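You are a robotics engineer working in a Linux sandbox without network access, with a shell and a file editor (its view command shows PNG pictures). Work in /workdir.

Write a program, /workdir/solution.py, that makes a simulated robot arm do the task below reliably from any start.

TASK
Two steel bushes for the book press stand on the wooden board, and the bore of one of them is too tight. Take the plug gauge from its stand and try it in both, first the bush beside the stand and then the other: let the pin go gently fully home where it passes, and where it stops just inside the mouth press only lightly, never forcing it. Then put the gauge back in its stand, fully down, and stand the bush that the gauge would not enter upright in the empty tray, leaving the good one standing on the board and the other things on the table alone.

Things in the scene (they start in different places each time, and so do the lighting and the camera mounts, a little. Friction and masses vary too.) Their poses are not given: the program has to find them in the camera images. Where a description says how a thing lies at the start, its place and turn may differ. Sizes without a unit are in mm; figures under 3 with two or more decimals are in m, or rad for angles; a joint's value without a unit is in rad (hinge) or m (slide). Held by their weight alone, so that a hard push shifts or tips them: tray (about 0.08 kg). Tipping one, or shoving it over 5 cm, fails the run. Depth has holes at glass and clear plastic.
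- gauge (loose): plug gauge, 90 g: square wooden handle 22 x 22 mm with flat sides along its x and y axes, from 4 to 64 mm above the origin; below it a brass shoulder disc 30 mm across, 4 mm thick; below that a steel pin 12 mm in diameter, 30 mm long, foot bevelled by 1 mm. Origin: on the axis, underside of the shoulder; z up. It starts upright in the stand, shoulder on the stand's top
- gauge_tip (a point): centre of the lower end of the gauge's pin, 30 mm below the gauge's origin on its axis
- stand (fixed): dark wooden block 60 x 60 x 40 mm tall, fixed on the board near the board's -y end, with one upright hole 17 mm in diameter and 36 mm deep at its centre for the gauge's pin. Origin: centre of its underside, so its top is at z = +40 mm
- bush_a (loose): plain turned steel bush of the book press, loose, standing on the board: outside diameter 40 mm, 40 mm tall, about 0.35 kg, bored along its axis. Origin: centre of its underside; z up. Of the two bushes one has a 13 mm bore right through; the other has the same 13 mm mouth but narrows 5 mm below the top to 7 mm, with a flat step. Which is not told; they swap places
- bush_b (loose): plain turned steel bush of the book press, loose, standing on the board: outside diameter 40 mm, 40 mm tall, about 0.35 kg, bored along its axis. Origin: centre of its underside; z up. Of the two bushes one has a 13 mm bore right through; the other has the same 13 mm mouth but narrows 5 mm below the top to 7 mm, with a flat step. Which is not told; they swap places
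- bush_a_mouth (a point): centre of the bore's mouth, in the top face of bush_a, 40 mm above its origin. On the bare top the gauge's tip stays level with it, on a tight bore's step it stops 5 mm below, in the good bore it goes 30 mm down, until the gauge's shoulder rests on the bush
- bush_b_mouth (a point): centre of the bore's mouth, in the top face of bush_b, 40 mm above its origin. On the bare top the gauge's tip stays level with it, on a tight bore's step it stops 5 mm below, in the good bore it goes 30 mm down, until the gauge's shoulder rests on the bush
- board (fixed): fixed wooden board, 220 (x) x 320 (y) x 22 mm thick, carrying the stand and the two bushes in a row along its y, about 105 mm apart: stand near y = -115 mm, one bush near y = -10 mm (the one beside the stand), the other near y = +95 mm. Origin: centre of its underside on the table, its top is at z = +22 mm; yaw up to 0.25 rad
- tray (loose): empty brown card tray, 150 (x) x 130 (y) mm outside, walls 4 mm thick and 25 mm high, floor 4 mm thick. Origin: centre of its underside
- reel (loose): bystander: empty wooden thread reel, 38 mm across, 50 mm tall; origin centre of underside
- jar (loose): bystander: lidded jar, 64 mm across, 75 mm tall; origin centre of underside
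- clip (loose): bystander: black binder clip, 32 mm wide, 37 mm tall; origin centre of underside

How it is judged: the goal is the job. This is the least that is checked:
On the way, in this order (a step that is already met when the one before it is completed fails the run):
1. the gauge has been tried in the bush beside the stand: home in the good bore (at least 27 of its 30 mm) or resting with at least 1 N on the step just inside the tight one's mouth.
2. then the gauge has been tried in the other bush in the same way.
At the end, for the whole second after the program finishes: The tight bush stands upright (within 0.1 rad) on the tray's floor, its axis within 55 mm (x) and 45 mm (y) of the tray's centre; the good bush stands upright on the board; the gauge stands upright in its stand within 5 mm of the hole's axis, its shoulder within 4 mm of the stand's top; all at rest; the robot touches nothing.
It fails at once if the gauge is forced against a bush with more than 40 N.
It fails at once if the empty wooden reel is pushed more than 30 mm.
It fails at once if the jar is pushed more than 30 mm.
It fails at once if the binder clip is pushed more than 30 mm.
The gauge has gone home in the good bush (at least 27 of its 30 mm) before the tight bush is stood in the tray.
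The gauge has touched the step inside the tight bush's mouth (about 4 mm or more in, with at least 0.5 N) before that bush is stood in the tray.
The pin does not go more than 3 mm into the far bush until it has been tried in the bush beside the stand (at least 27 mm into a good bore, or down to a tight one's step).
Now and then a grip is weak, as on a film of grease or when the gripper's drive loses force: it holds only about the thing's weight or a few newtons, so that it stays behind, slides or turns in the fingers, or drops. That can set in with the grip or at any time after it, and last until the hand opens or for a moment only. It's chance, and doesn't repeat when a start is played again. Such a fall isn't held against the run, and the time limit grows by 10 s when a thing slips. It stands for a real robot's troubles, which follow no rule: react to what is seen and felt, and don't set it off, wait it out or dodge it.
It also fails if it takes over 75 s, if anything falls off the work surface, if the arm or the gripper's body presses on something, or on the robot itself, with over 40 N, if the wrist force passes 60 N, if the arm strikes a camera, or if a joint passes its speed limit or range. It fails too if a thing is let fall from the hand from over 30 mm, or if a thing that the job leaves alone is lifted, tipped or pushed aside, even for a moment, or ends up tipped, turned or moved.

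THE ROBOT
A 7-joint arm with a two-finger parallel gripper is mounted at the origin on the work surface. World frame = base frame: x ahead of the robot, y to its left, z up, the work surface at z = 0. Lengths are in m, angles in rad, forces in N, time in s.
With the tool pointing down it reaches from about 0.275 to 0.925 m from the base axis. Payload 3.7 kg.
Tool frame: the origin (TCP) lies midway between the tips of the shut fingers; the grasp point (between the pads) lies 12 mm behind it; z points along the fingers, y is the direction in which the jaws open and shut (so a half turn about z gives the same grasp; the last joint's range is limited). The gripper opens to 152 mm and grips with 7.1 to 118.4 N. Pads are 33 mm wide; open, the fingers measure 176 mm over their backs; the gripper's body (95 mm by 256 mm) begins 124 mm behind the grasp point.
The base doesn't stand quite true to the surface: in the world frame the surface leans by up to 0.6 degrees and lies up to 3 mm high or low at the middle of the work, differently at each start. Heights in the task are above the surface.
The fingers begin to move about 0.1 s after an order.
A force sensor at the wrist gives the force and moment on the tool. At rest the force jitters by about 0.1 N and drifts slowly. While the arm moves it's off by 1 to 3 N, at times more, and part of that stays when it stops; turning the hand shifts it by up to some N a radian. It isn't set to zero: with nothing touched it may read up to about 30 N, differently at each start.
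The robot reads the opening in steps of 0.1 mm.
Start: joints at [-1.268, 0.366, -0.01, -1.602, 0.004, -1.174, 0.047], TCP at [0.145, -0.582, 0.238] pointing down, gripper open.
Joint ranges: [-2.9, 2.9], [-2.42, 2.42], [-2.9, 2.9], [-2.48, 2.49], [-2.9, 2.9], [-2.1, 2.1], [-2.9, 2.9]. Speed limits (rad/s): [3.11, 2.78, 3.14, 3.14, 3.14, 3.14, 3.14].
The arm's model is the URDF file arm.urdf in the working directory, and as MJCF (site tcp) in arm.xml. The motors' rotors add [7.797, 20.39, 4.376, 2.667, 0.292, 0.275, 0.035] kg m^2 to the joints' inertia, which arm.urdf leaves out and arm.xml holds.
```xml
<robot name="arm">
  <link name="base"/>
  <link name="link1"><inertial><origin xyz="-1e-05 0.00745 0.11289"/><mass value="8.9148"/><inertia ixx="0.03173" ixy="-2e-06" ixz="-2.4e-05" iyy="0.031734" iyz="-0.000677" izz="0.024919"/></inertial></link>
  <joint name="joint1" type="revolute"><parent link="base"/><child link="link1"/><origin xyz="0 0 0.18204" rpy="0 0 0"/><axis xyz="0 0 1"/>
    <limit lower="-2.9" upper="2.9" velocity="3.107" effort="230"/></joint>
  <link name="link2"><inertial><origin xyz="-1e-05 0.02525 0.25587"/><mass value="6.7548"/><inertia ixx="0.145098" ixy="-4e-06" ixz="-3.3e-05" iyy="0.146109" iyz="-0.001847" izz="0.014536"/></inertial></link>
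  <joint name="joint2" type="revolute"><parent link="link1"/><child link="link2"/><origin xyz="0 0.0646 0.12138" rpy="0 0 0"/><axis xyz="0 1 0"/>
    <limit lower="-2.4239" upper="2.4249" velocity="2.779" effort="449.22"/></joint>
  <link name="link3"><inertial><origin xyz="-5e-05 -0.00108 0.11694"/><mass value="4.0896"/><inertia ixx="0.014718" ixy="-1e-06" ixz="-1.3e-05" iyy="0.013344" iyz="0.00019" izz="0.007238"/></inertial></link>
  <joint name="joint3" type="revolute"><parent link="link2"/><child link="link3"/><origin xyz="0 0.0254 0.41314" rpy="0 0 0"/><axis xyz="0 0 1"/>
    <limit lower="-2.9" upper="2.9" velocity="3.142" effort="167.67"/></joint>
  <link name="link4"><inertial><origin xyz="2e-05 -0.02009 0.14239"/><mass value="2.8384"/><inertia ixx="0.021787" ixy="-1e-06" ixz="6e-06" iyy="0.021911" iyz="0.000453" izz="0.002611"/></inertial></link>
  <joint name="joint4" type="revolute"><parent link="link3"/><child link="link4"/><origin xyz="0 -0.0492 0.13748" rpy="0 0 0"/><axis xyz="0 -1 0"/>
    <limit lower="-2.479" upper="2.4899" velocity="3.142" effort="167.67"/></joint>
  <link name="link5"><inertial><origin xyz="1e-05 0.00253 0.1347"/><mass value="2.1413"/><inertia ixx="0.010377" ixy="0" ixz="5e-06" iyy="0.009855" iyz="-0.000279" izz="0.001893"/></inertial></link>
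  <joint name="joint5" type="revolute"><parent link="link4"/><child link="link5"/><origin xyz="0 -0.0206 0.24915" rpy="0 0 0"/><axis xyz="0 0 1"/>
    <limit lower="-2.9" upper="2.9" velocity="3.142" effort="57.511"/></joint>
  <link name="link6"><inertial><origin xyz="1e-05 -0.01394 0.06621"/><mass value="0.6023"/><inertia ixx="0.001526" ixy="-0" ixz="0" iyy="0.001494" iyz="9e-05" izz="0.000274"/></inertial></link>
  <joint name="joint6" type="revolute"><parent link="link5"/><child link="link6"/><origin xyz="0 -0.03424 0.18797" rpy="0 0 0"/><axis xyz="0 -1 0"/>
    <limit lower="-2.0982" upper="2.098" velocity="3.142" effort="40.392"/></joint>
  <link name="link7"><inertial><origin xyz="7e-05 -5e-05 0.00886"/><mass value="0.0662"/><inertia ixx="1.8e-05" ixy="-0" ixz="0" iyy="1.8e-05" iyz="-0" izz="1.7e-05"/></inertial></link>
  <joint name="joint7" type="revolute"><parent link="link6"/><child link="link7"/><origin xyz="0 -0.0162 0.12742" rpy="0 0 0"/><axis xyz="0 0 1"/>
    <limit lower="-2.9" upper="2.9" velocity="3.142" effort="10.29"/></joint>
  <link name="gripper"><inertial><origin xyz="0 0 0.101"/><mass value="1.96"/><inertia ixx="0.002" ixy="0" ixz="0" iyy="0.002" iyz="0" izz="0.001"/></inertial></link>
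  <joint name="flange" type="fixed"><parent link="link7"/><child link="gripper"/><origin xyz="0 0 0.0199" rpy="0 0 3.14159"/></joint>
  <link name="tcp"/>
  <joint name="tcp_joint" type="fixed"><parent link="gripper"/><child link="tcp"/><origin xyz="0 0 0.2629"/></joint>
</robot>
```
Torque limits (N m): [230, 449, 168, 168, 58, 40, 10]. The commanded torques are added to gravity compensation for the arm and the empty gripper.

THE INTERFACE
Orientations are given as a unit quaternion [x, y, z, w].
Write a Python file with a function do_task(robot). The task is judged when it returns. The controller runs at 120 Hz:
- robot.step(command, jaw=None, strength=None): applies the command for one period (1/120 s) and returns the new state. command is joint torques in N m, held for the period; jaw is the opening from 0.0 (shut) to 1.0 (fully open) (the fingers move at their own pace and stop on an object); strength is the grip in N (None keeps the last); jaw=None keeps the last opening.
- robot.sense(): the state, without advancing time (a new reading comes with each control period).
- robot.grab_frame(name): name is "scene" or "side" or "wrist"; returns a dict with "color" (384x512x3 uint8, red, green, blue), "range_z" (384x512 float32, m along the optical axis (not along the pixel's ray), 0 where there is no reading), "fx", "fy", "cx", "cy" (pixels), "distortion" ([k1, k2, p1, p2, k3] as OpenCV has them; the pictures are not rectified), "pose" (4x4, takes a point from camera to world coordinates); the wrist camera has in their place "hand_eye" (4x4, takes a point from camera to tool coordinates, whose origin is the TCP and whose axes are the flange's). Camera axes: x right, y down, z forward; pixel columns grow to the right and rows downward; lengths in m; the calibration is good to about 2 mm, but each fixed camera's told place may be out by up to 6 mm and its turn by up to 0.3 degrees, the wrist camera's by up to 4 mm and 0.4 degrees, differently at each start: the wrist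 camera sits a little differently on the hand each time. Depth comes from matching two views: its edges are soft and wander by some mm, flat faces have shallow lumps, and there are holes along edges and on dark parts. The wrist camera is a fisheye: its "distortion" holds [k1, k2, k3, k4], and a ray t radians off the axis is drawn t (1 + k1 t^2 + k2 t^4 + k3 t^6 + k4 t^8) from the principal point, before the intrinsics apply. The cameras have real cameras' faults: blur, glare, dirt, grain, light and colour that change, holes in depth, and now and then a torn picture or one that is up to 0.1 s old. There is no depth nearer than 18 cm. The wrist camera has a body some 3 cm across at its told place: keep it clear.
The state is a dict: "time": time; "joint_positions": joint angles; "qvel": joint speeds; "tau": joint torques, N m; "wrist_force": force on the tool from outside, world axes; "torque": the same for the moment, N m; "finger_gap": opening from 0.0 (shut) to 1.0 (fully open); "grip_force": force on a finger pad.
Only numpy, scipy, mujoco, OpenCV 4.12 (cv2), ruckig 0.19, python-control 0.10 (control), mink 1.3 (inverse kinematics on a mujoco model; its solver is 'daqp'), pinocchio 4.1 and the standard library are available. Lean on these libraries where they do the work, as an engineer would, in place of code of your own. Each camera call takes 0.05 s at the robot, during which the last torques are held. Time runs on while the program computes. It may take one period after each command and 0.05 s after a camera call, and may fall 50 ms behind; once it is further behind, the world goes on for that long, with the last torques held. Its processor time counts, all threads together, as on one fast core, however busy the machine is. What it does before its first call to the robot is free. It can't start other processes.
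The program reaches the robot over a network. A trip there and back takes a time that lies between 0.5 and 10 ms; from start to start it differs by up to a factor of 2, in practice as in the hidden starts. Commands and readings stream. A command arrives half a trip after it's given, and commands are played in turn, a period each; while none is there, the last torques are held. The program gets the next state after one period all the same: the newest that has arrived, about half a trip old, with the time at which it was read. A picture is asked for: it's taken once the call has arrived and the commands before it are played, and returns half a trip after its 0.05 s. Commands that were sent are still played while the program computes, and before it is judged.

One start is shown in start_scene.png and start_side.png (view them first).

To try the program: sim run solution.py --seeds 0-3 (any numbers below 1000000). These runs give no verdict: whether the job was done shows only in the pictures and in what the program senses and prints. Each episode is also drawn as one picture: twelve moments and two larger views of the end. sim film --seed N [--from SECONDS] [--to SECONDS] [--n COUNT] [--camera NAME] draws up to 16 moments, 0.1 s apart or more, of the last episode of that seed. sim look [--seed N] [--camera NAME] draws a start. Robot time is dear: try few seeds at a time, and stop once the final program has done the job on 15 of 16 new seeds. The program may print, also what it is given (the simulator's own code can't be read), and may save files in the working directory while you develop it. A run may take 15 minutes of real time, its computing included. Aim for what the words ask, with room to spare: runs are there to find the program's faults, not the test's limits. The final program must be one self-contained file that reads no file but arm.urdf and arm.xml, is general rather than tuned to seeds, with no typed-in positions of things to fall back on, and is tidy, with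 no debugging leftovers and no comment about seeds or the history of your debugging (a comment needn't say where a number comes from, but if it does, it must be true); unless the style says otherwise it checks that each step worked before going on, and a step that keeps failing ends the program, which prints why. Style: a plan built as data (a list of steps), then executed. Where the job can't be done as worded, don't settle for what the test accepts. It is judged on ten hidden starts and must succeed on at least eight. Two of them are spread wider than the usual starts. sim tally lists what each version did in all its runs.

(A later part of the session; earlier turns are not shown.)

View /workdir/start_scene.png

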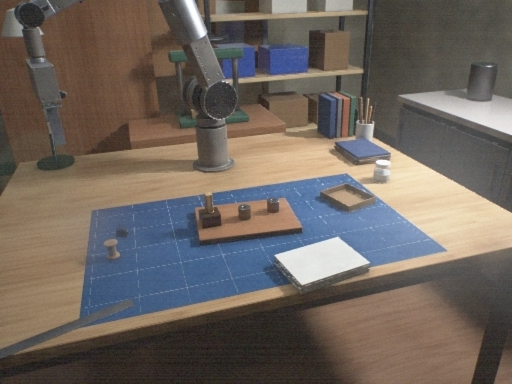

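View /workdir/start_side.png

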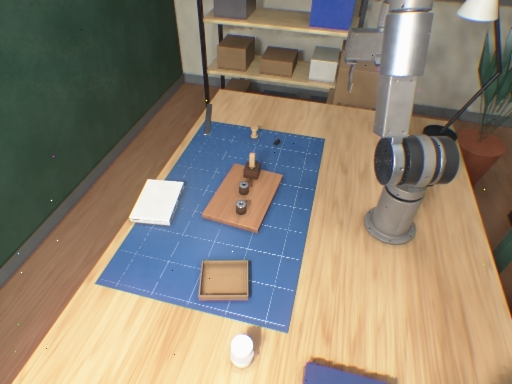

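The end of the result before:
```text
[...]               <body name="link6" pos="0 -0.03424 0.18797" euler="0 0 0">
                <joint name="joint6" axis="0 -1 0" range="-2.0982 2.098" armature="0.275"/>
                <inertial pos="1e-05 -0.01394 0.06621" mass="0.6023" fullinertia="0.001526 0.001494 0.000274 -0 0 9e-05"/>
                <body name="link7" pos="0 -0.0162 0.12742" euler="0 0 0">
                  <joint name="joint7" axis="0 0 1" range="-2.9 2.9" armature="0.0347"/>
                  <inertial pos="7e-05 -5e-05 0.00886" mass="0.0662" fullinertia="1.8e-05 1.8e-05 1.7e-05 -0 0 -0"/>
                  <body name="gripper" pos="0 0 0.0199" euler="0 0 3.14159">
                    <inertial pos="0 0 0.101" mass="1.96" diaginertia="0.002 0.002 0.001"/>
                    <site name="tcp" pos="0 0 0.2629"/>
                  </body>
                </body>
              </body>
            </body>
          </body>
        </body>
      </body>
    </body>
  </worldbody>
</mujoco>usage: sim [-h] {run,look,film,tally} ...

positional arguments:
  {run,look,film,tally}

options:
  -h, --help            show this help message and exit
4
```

```bash
cd /workdir; for c in run look film tally; do sim $c --help; done; ls pics; for s in 1 2 3 4 5 6; do sim look --seed $s; done; ls pics; python -c "import sys;print(sys.version)"; pip list 2>/dev/null
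```

```text
usage: sim run [-h] [--seeds SEEDS] [--film] program

positional arguments:
  program

options:
  -h, --help     show this help message and exit
  --seeds SEEDS
  --film
usage: sim look [-h] [--seed SEED] [--camera CAMERA]

options:
  -h, --help       show this help message and exit
  --seed SEED
  --camera CAMERA
usage: sim film [-h] [--seed SEED] [--from START] [--to STOP] [--n N]
                [--camera CAMERA]

options:
  -h, --help       show this help message and exit
  --seed SEED
  --from START
  --to STOP
  --n N
  --camera CAMERA
usage: sim tally [-h] [program]

positional arguments:
  program

options:
  -h, --help  show this help message and exit
picture: /workdir/pics/look_1.png
picture: /workdir/pics/look_2.png
picture: /workdir/pics/look_3.png
picture: /workdir/pics/look_4.png
picture: /workdir/pics/look_5.png
picture: /workdir/pics/look_6.png
look_1.png
look_2.png
look_3.png
look_4.png
look_5.png
look_6.png
3.13.15 (main, Aug  5 2026, 12:25:43) [GCC 15.3.0]
```

```bash
cd /workdir; for s in 7 8 9 10 11 12; do sim look --seed $s; done; python -c "
import cv2,numpy as np
im=[cv2.imread(f'pics/look_{i}.png') for i in range(1,13)]
print(im[0].shape)
cv2.imwrite('m.png',np.vstack([np.hstack(im[i*3:i*3+3]) for i in range(4)]))"; sim look --seed 1 --camera wrist
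```

View /workdir/m.png

```text
picture: /workdir/pics/look_7.png
picture: /workdir/pics/look_8.png
picture: /workdir/pics/look_9.png
picture: /workdir/pics/look_10.png
picture: /workdir/pics/look_11.png
picture: /workdir/pics/look_12.png
(384, 512, 3)
picture: /workdir/pics/look_13.png
```

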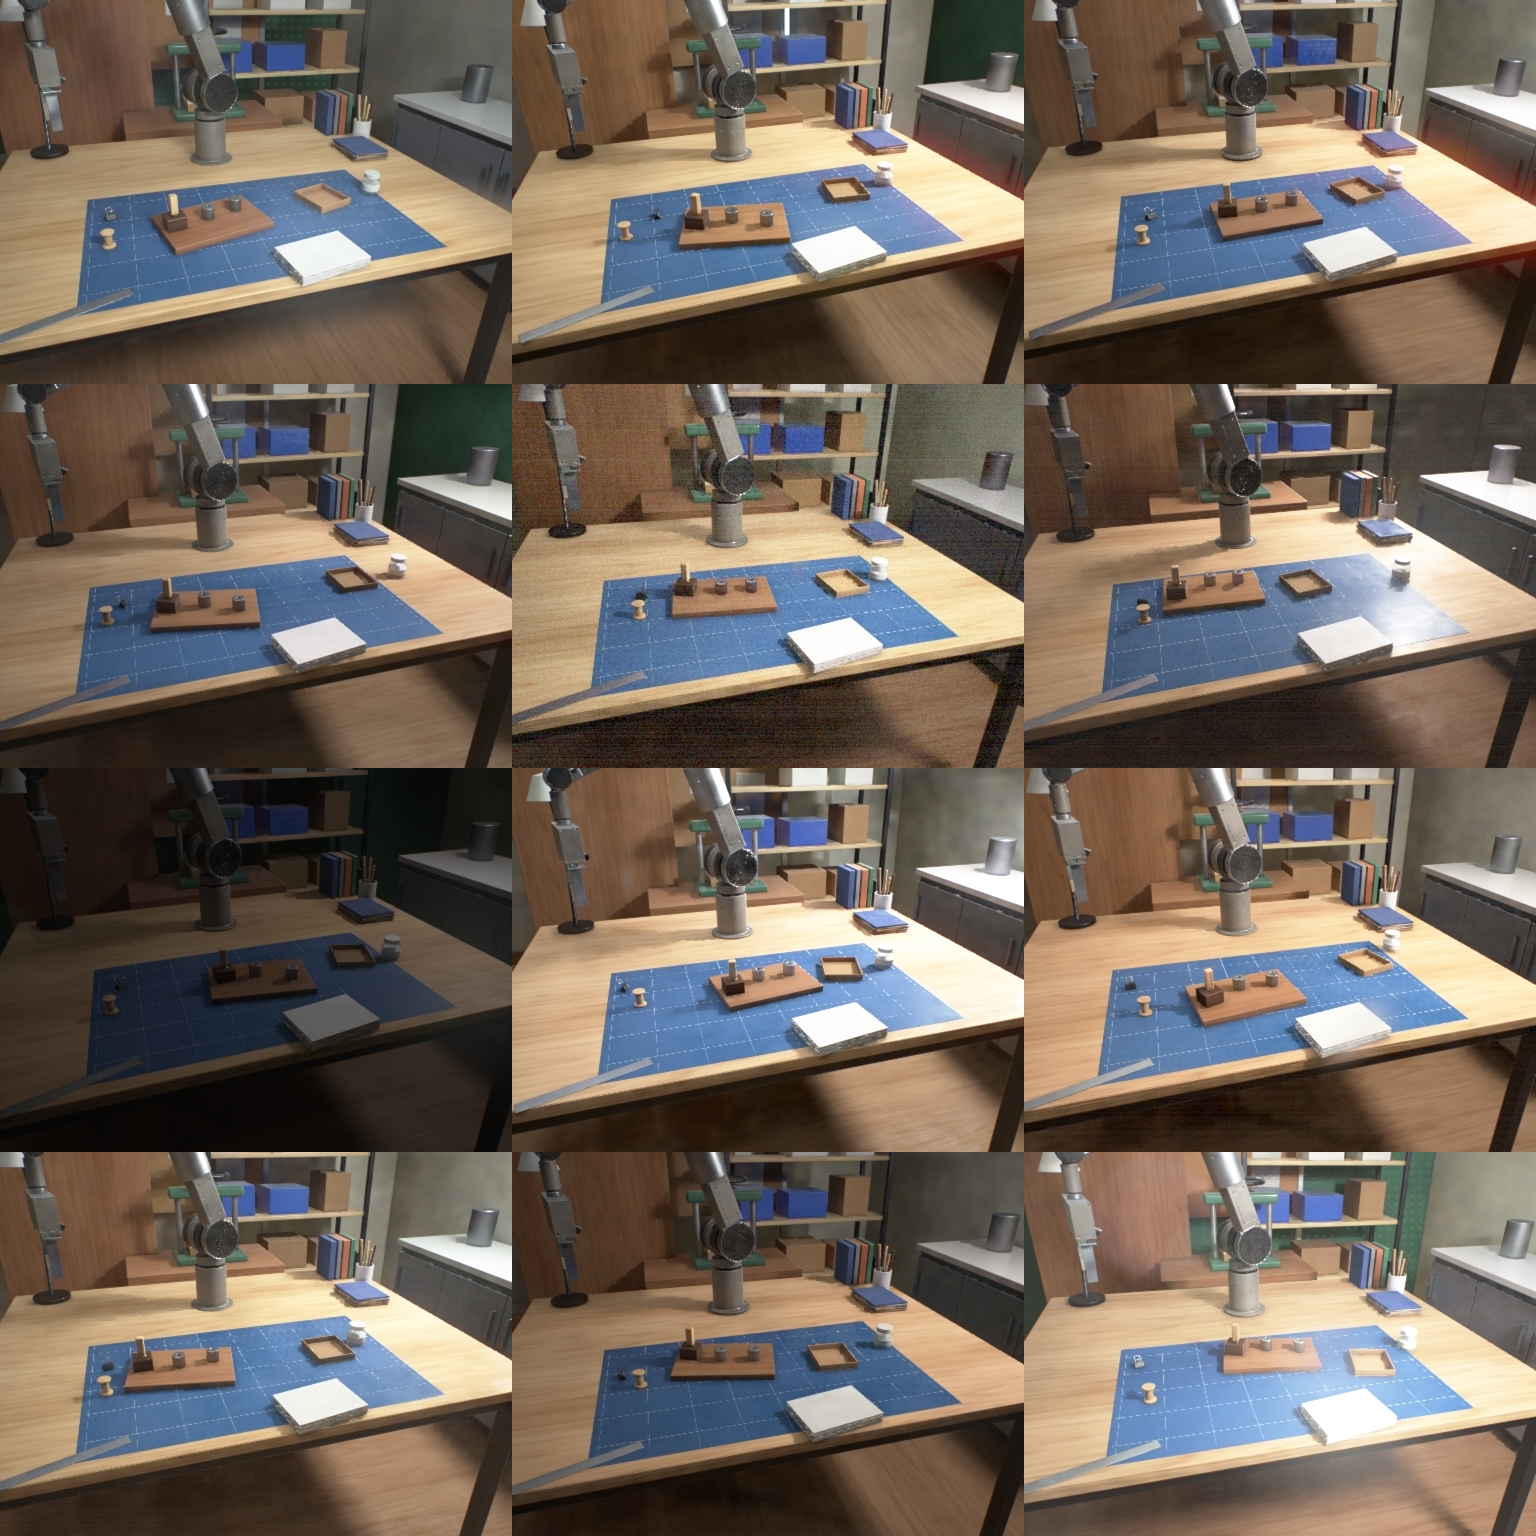

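```bash
cd /workdir; mkdir -p d; cat > probe0.py <<'E'
import pickle,time
def do_task(robot):
    s=robot.sense(); print(s)
    F={n:robot.grab_frame(n) for n in ('scene','side','wrist')}
    for n,f in F.items(): print(n,{k:v for k,v in f.items() if k not in('color','range_z')})
    pickle.dump(F,open('d/f0.pkl','wb'))
    import numpy as np
    for i in range(60): s=robot.step(np.zeros(7))
    print(s)
E
sim run probe0.py --seeds 0
python -c "
import pickle,cv2,numpy as np
F=pickle.load(open('d/f0.pkl','rb'))
r=[]
for n,f in F.items():
    d=f['range_z'];c=cv2.applyColorMap((d*600%255).astype('uint8'),cv2.COLORMAP_JET);c[d==0]=0
    r.append(np.vstack([f['color'][...,::-1],c]))
cv2.imwrite('m.png',np.hstack(r))"
```

View /workdir/m.png

```text
seed 0: ran (1.95 s)
  peaks (forces smoothed over 0.04 s; joint_speed as a share of its limit): {'wrist_N': 0.09, 'joint_speed': 0.0}
  printed:
    {'time': 0.0, 'joint_positions': array([-1.26819922,  0.366853  , -0.01000114, -1.60257954,  0.00403069,
           -1.17370882,  0.04680486]), 'qvel': array([-8.33006825e-04, -3.45384828e-04, -6.86533651e-04, -2.72662985e-05,
            3.89869323e-04,  1.27583169e-03,  1.26834844e-04]), 'tau': array([-1.45782837e-01, -4.94462431e+01, -2.39638880e+00,  2.13641963e+01,
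           -1.15161474e+00,  1.56537715e-02,  2.55527509e-02]), 'wrist_force': array([  9.71486707,  18.91328899, -31.69515164]), 'torque': array([ 0.65300976, -0.02720991,  0.18260021]), 'grip_force': 0.0, 'finger_gap': 0.9996327387198322}
    scene {'fx': 427.704, 'fy': 427.704, 'cx': 255.5, 'cy': 191.5, 'distortion': array([0., 0., 0., 0., 0.]), 'pose': array([[ 0.27898051,  0.42523963, -0.86101169,  1.74500102],
           [ 0.96023786, -0.11360039,  0.25502587, -0.32601547],
           [ 0.01063584, -0.89792328, -0.44002349,  0.69540849],
           [ 0.        ,  0.        ,  0.        ,  1.        ]])}
    side {'fx': 347.368, 'fy': 346.91200000000003, 'cx': 255.436, 'cy': 190.284, 'distortion': array([-0.05131,  0.06301, -0.00028,  0.00131, -0.0217 ]), 'pose': array([[-0.96493146, -0.1892095 ,  0.18195341,  0.29296414],
           [-0.26213723,  0.65802271, -0.70589672,  0.93107822],
           [ 0.01383289, -0.72883872, -0.68454567,  0.94578217],
           [ 0.        ,  0.        ,  0.        ,  1.        ]])}
    wrist {'fx': 335.44000000000005, 'fy': 335.20000000000005, 'cx': 255.5, 'cy': 191.5, 'distortion': array([-0.012,  0.   ,  0.   ,  0.   ]), 'hand_eye': array([[ 1.04743244e-04, -9.82959214e-01, -1.83823755e-01,
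             6.52411508e-02],
           [ 9.99999992e-01,  9.10760623e-05,  8.27922836e-05,
             2.24458935e-02],
           [-6.46394943e-05, -1.83823762e-01,  9.82959216e-01,
            -2.42072421e-01],
           [ 0.00000000e+00,  0.00000000e+00,  0.00000000e+00,
             1.00000000e+00]])}
    {'time': 0.65, 'joint_positions': array([-1.26819659,  0.36685524, -0.01001071, -1.60258145,  0.00402856,
           -1.17370634,  0.04679809]), 'qvel': array([-8.97092279e-05, -1.58046568e-04,  1.55330228e-04,  1.97064177e-04,
           -3.66803712e-05,  2.03230256e-04, -3.94012235e-04]), 'tau': array([-1.15539392e-01, -4.95545406e+01, -2.38801689e+00,  2.15571406e+01,
           -1.13294920e+00,  4.04393151e-02, -1.16237113e-02]), 'wrist_force': array([  9.69721459,  18.92507307, -31.65409826]), 'torque': array([ 0.65983782, -0.01897148,  0.18284662]), 'grip_force': 0.0, 'finger_gap': 0.9996327387198322}
seed 0 drawn, picture: /workdir/pics/film_1_0.png
1 run
```

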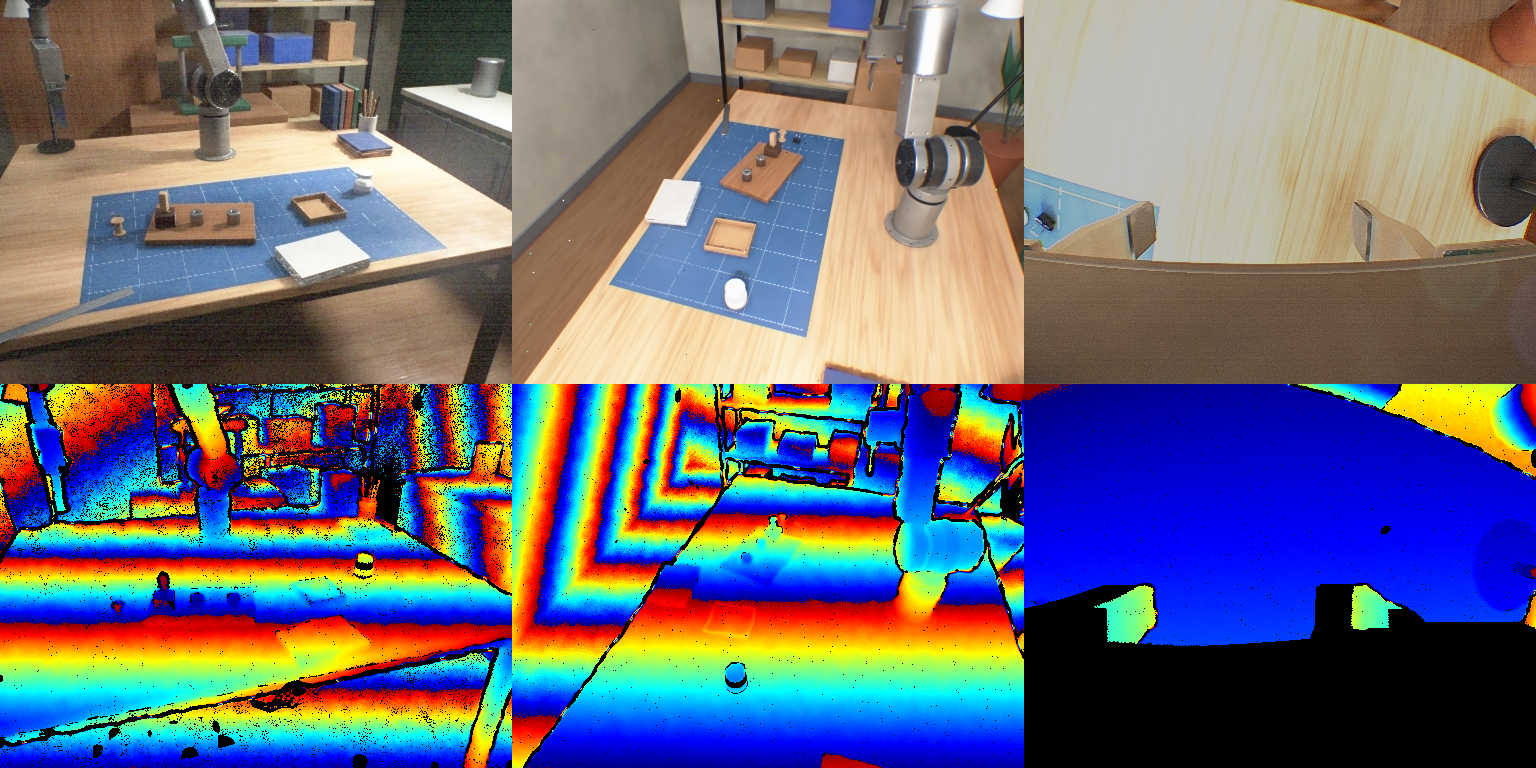

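```bash
cd /workdir; cat > t0.py <<'E'
import pickle,cv2,numpy as np,mujoco
F=pickle.load(open('d/f0.pkl','rb'))
out=[]
for n in('scene','side'):
    f=F[n];K=np.array([[f['fx'],0,f['cx']],[0,f['fy'],f['cy']],[0,0,1]])
    u,v=np.meshgrid(np.arange(512.),np.arange(384.))
    xy=cv2.undistortPoints(np.stack([u,v],-1).reshape(-1,1,2),K,f['distortion']).reshape(-1,2)
    d=f['range_z'].ravel();P=np.c_[xy,np.ones(len(d))]*d[:,None];P=P[d>0]@f['pose'][:3,:3].T+f['pose'][:3,3]
    im=np.zeros((500,700,3),'uint8')
    P=P[np.argsort(P[:,2])]
    c=cv2.applyColorMap(np.clip((P[:,2]+.01)/.09*255,0,255).astype('uint8'),cv2.COLORMAP_JET)[:,0]
    for p,cc in zip(P,c):
        if p[2]<.2 and p[2]>-.03: cv2.circle(im,(int((p[1]+.7)*500),int((p[0]-.1)*500)),1,cc.tolist(),-1)
    out.append(im)
cv2.imwrite('m.png',np.hstack(out))
m=mujoco.MjModel.from_xml_path('arm.xml');d=mujoco.MjData(m);d.qpos[:]=[-1.268, 0.366, -0.01, -1.602, 0.004, -1.174, 0.047];mujoco.mj_forward(m,d);print(d.site_xpos,d.site_xmat.reshape(3,3));
M=np.zeros((7,7));print(mujoco.__version__)
import inspect;print(mujoco.mj_fullM.__doc__)
E
python t0.py
```

View /workdir/m.png

```text
[[ 0.14556278 -0.58183058  0.23850649]] [[ 2.42472889e-01 -9.70158182e-01 -6.45941455e-06]
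 [-9.70158102e-01 -2.42472872e-01  4.03149821e-04]
 [-3.92685331e-04 -9.14862487e-05 -9.99999919e-01]]
3.10.0
mj_fullM(m: mujoco._structs.MjModel, d: mujoco._structs.MjData, dst: typing.Annotated[numpy.typing.NDArray[numpy.float64], "[m, n]", "flags.writeable", "flags.c_contiguous"]) -> None

Convert sparse inertia matrix into full (i.e. dense) matrix.
```

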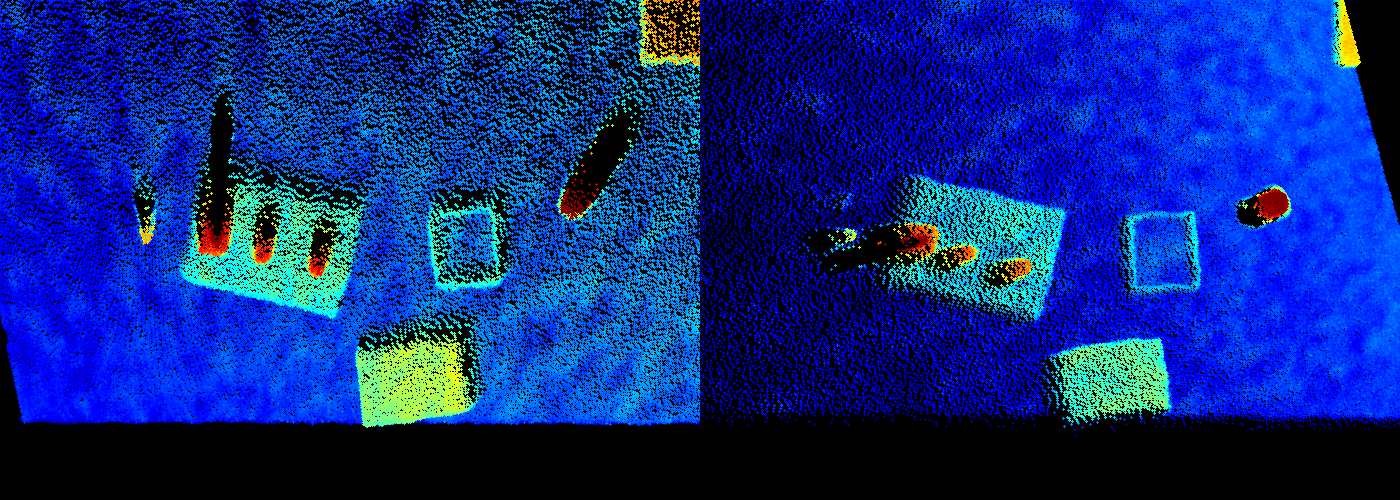

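```bash
cd /workdir; cat > base.py <<'E'
import cv2
import mink
import mujoco
import numpy as np
import ruckig
from scipy import ndimage, optimize
from scipy.spatial.transform import Rotation

cv2.setNumThreads(1)
DT = 1 / 120
UP = np.array([0.0, 0.0, 1.0])
JAW_SPAN = 0.152

def pointing_down(yaw):
    c, s = np.cos(yaw), np.sin(yaw)
    return np.array([[c, s, 0], [s, -c, 0], [0, 0, -1.0]])

def profile(limits):
    """Jerk-limited progress from 0 to 1, one value a control period."""
    inp = ruckig.InputParameter(1)
    inp.target_position = [1.0]
    inp.max_velocity, inp.max_acceleration, inp.max_jerk = ([float(x)] for x in limits)
    path = ruckig.Trajectory(1)
    ruckig.Ruckig(1).calculate(inp, path)
    return [path.at_time(min(t, path.duration))[0][0] for t in np.arange(DT, path.duration + DT, DT)]

class Arm:
    W=22.
    def __init__(self):
        self.model = mujoco.MjModel.from_xml_path("arm.xml")
        self.model.opt.gravity[:] = 0
        self.data = mujoco.MjData(self.model)
        self.ik = mink.Configuration(self.model)
        self.task = mink.FrameTask("tcp", "site", position_cost=1.0, orientation_cost=0.3)
        self.posture = mink.PostureTask(self.model, cost=[0,0,1e-3,0,0,0,0])
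        self.posture.set_target(np.zeros(7))
        self.log=[]
    def connect(self, robot):
        self.robot=robot
        self.state=robot.sense()
        self.q=self.state['joint_positions'].copy()
        self.ik.update(self.q)
        self.v=np.zeros(7); self.integral=np.zeros(7)
        self.past=[(self.q,self.v)]*3
        self.measure()
        self.goal,self.goal_rot=self.pos.copy(),self.rot.copy()
        self.jaw=None; self.strength=None
    def measure(self):
        d=self.data
        d.qpos[:]=self.state['joint_positions']; d.qvel[:]=self.state['qvel']
        mujoco.mj_forward(self.model,d)
        self.pos=d.site_xpos[0].copy(); self.rot=d.site_xmat[0].reshape(3,3).copy()
    def tick(self):
        self.task.set_target(mink.SE3.from_rotation_and_translation(mink.SO3.from_matrix(self.goal_rot), self.goal))
        v=mink.solve_ik(self.ik,[self.task,self.posture],DT,'daqp',damping=1e-5,limits=[])
        self.ik.integrate_inplace(v,DT)
        a=(v-self.v)/DT
        self.q,self.v=self.ik.q.copy(),v
        self.past=self.past[1:]+[(self.q,v)]
        q,vv=self.past[0]
        e=q-self.state['joint_positions']; ev=(vv+self.past[1][1])/2-self.state['qvel']
        M=np.zeros((7,7)); mujoco.mj_fullM(self.model,self.data,M)
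        w=self.W
        self.integral+=e*DT
        tau=M@(a+w*w*e+1.6*w*ev+w**3*.2*self.integral)+self.data.qfrc_bias
        self.state=self.robot.step(tau,self.jaw,self.strength)
        self.measure()
        s=self.state
        self.log.append(np.r_[s['time'],q,s['joint_positions'],s['qvel'],tau,self.goal,self.pos,s['wrist_force'],s['torque'],s['finger_gap'],s['grip_force'],a,s['tau']])
    def wait(self,t):
        for _ in range(int(t/DT)): self.tick()
    def move(self,p,rot=None,speed=.5):
        p0,r0=self.goal.copy(),self.goal_rot.copy()
        p=np.array(p,float)
        turn=Rotation.from_matrix((r0 if rot is None else rot)@r0.T).as_rotvec()
        L=max(np.linalg.norm(p-p0),1e-4);A=max(np.linalg.norm(turn),1e-4)
        for s in profile(np.minimum(np.array([speed,1.5,10])/L,np.array([1.8,6,40])/A)):
            self.goal=p0+s*(p-p0); self.goal_rot=Rotation.from_rotvec(s*turn).as_matrix()@r0
            self.tick()
    def picture(self,name):
        self.state=self.robot.step(np.zeros(7))
        f=self.robot.grab_frame(name)
        self.state=self.robot.sense(); self.measure()
        if name=='wrist':
            T=np.eye(4);T[:3,:3]=self.rot;T[:3,3]=self.pos
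            f['tool']=T
        return f
E
cat base.py - > probe1.py <<'E'
import pickle,time
def do_task(robot):
    a=Arm();a.connect(robot)
    F=[a.picture(n) for n in('scene','side')]
    a.move([.45,-.15,.24],pointing_down(0))
    a.wait(.4);F+=[a.picture('wrist')]
    for y in(1.57,0,-1.57):
        for yy in (-.2,-.08):
            c=np.array([.6,yy,.15])
            a.move(c-pointing_down(y)@[.045,.02,0],pointing_down(y));a.wait(.4)
            F+=[a.picture('wrist') for _ in range(2)]
    a.jaw=.3
    a.move(a.goal+[0,0,.01],speed=.01);a.move(a.goal-[0,0,.01],speed=.01);a.wait(.5)
    F+=[a.picture('wrist')]
    a.jaw=0;a.wait(1)
    F+=[a.picture('wrist')]
    pickle.dump((F,np.array(a.log)),open('d/p1.pkl','wb'))
E
sim run probe1.py --seeds 0
python -c "import matplotlib" ; cat > plot.py <<'E'
import cv2,numpy as np
COL=[(255,0,0),(0,160,0),(0,0,255),(200,200,0),(200,0,200),(0,160,220),(0,0,0)]
def plot(t,rows,fn='m.png',W=1500,H=190):
    ims=[]
    for name,Y in rows:
        Y=np.array(Y).reshape(len(t),-1);im=np.full((H,W,3),255,'uint8');lo,hi=Y.min(),Y.max()+1e-9
        X=(t-t[0])/(t[-1]-t[0])*(W-70)+65
        st=1 if t[-1]-t[0]<30 else 5
        for s in np.arange(np.ceil(t[0]),t[-1],st):
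            x=int((s-t[0])/(t[-1]-t[0])*(W-70)+65);cv2.line(im,(x,0),(x,H),(225,)*3);cv2.putText(im,'%d'%s,(x,H-2),0,.35,(0,0,0))
        for v in np.linspace(lo,hi,5).tolist()+([0] if lo<0<hi else []):
            y=int(H-12-(v-lo)/(hi-lo)*(H-24));cv2.line(im,(65,y),(W,y),(225,)*3);cv2.putText(im,'%.4g'%v,(0,y+4),0,.4,(0,0,0))
        for k in range(Y.shape[1]):
            cv2.polylines(im,[np.c_[X,H-12-(Y[:,k]-lo)/(hi-lo)*(H-24)].astype('int32')],False,COL[k],1,cv2.LINE_AA)
        cv2.putText(im,name,(80,14),0,.5,(0,0,0));im[-1]=0;ims.append(im)
    cv2.imwrite(fn,np.vstack(ims))
E
python -c "
from plot import *;import pickle
F,L=pickle.load(open('d/p1.pkl','rb'))
plot(L[:,0],[('e mrad',1e3*(L[:,1:8]-L[:,8:15])),('v',L[:,15:22]),('tau',L[:,22:26]),('tau567',L[:,26:29]),('pos err',np.clip(1e3*(L[:,29:32]-L[:,32:35]),-1,1)),('F',L[:,35:38]-L[0,35:38]),('gap',L[:,41])])
I=[f['color'][...,::-1] for f in F[2:3]+F[3:15:2]+F[15:]]
cv2.imwrite('m2.png',np.vstack([np.hstack(I[i:i+3]) for i in(0,3,6)]))
"
```

View /workdir/m.png

View /workdir/m2.png

```text
seed 0: ran (16.48 s)
  peaks (forces smoothed over 0.04 s; joint_speed as a share of its limit): {'wrist_N': 3.8, 'joint_speed': 0.62}
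seed 0 drawn, picture: /workdir/pics/film_2_0.png
1 run
```

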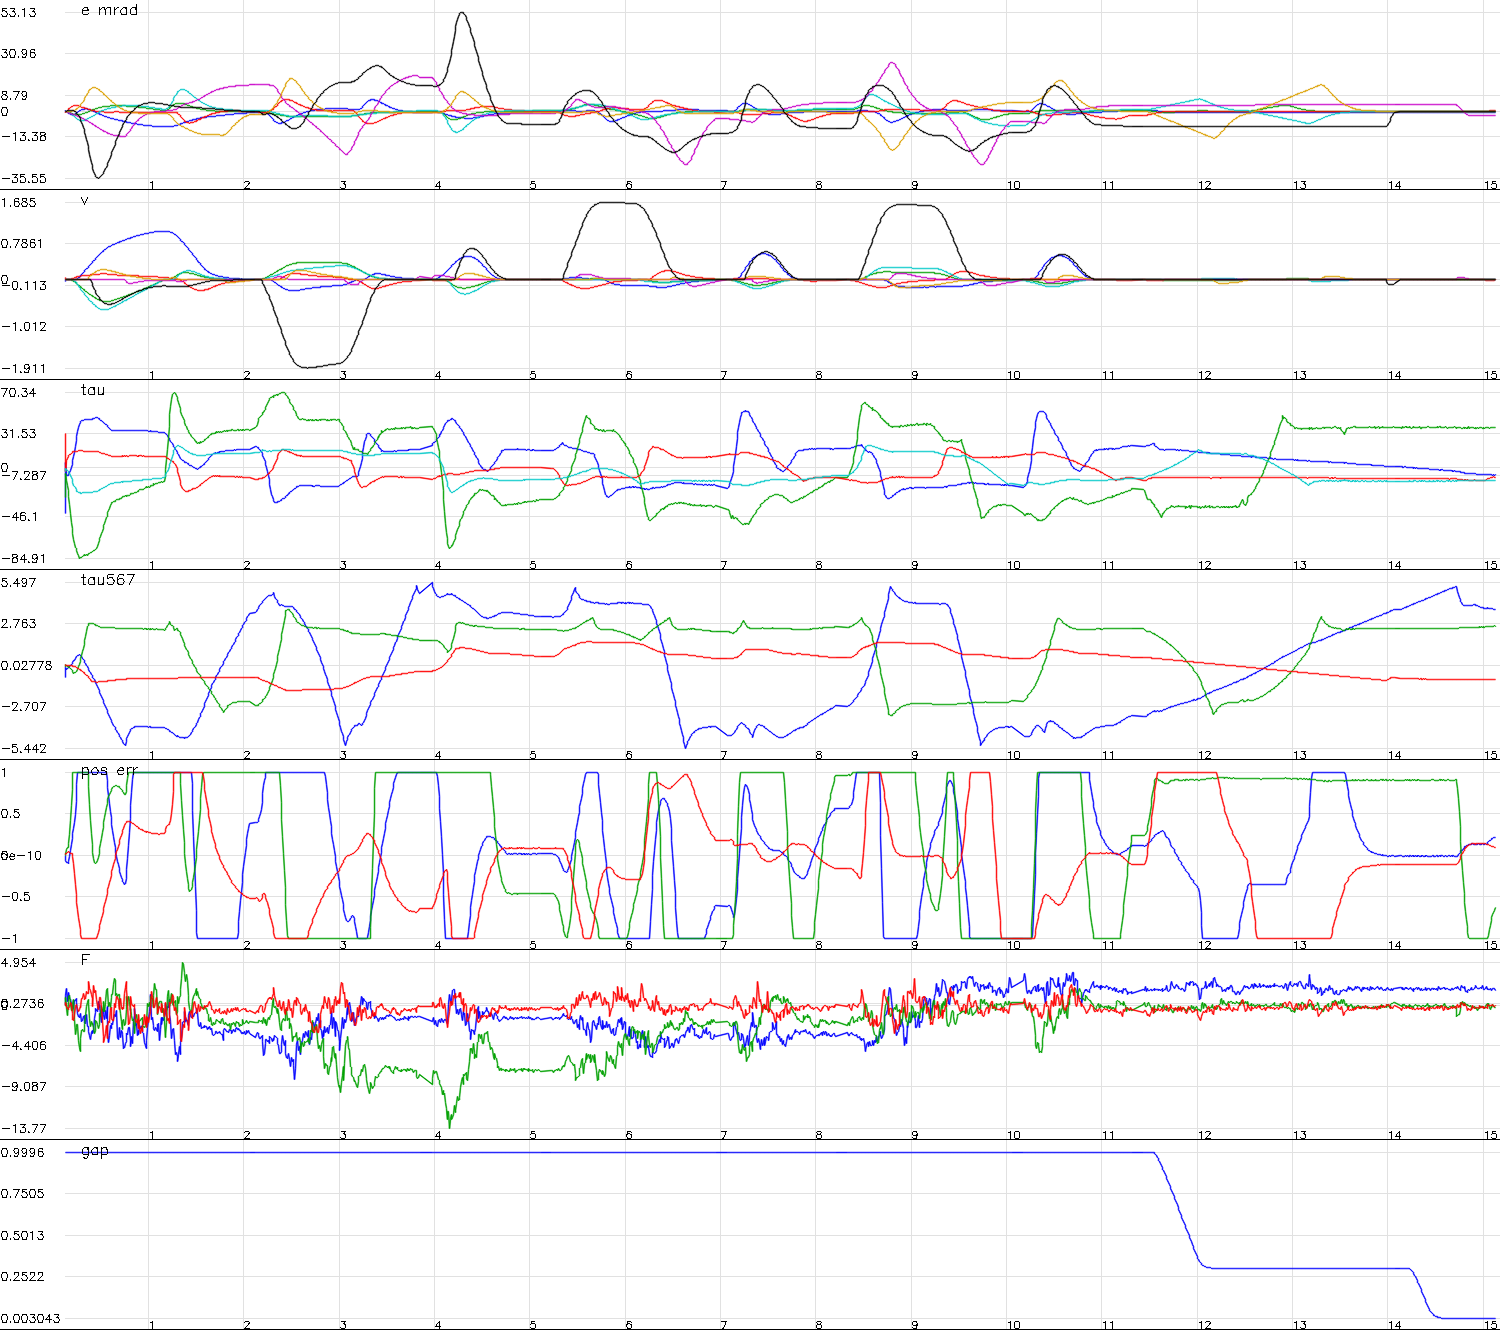

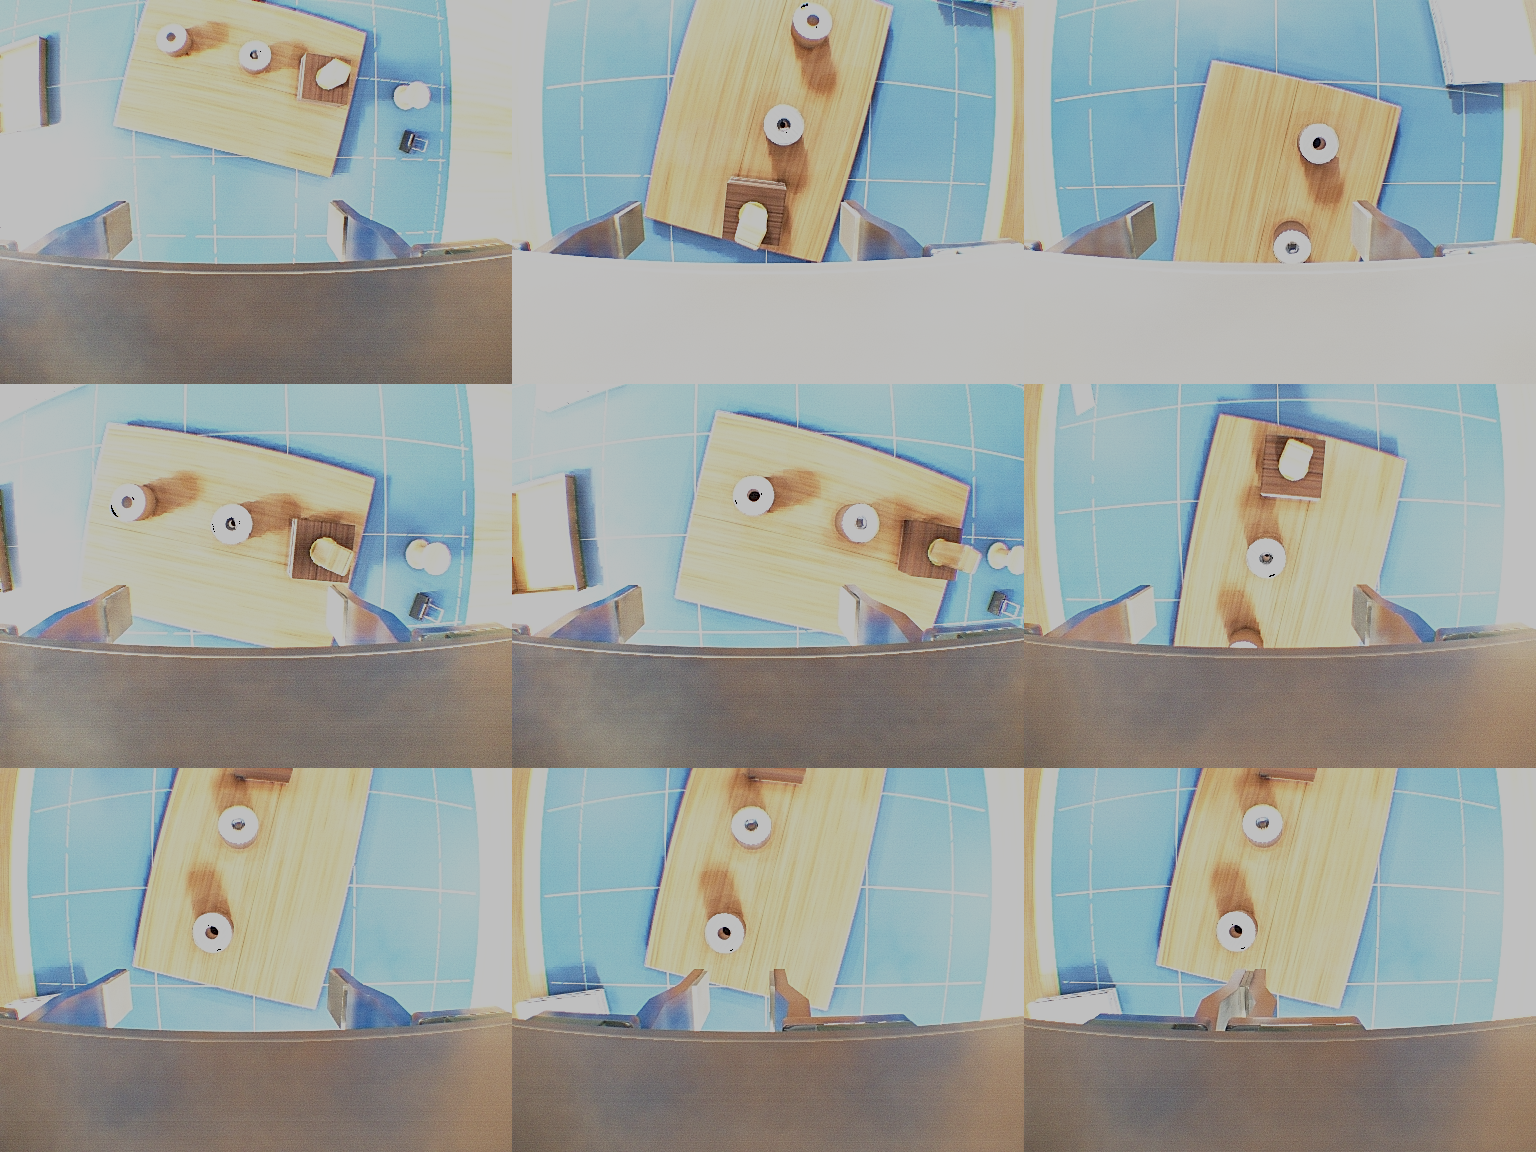

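```bash
cd /workdir; cat > t1.py <<'E'
from plot import *;import pickle,mujoco
from scipy.signal import savgol_filter
F,L=pickle.load(open('d/p1.pkl','rb'))
m=mujoco.MjModel.from_xml_path('arm.xml');d=mujoco.MjData(m)
t=L[:,0];q=L[:,8:15];v=L[:,15:22];tau=L[:,22:29];meas=L[:,50:57]
print(np.unique(np.round(np.diff(t),4),return_counts=True))
a=savgol_filter(v,7,2,deriv=1,delta=1/120,axis=0)
G=[];D=[]
for i in range(len(t)):
    d.qpos[:]=q[i];d.qvel[:]=0;d.qacc[:]=0;mujoco.mj_inverse(m,d);g=d.qfrc_inverse.copy();G.append(g)
    d.qvel[:]=v[i];d.qacc[:]=a[i];mujoco.mj_inverse(m,d);D.append(d.qfrc_inverse-g)
G=np.array(G);D=np.array(D)
for lag in (0,1,2,3): print(lag,np.median(np.abs(np.roll(tau,lag,0)-(meas-G)),0).round(3))
fr=np.roll(tau,1,0)-D
im=np.full((800,1600,3),255,'uint8')
for j in range(7):
    k=abs(v[:,j])>.02
    A=np.c_[np.sign(v[k,j]),v[k,j],np.ones(k.sum())];c=np.linalg.lstsq(A,fr[k,j],rcond=None)[0];print(j,c.round(2),np.std(A@c-fr[k,j]).round(2))
    for x,y in zip(np.arcsinh(v[:,j]/.01)/6,fr[:,j]/c[0]/1.8): cv2.circle(im,(int(j%4*400+200+x*200),int(j//4*400+200-y*200)),1,(0,0,0))
cv2.imwrite('m.png',im)
r=[]
for f in (F[3],F[7],F[11]):
    D=f['range_z'];c=cv2.applyColorMap((D*2500%255).astype('uint8'),cv2.COLORMAP_JET);c[D==0]=0
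    r.append(cv2.resize(np.hstack([f['color'][:270,100:400,::-1],c[:270,100:400]]),None,fx=2.5,fy=2.5,interpolation=cv2.INTER_CUBIC))
cv2.imwrite('m2.png',np.vstack(r[::2]))
E
python t1.py
```

View /workdir/m.png

View /workdir/m2.png

```text
(array([0.0083, 0.0084, 0.0666, 0.0667, 0.125 , 0.1333]), array([1127,  565,    1,    1,    4,    2]))
0 [0.321 0.073 0.135 0.061 0.028 0.017 0.028]
1 [0.492 0.66  0.209 0.165 0.043 0.03  0.032]
2 [0.569 0.848 0.251 0.21  0.059 0.036 0.036]
3 [0.643 1.036 0.294 0.261 0.082 0.041 0.04 ]
0 [17.02 15.55 -0.12] 1.06
1 [36.51 24.42 -0.29] 1.5
2 [ 9.53 18.94 -0.02] 0.41
3 [12.93  8.35 -0.02] 0.3
4 [ 4.17  1.6  -0.  ] 0.13
5 [2.46 1.18 0.  ] 0.05
6 [0.78 0.43 0.  ] 0.02
```

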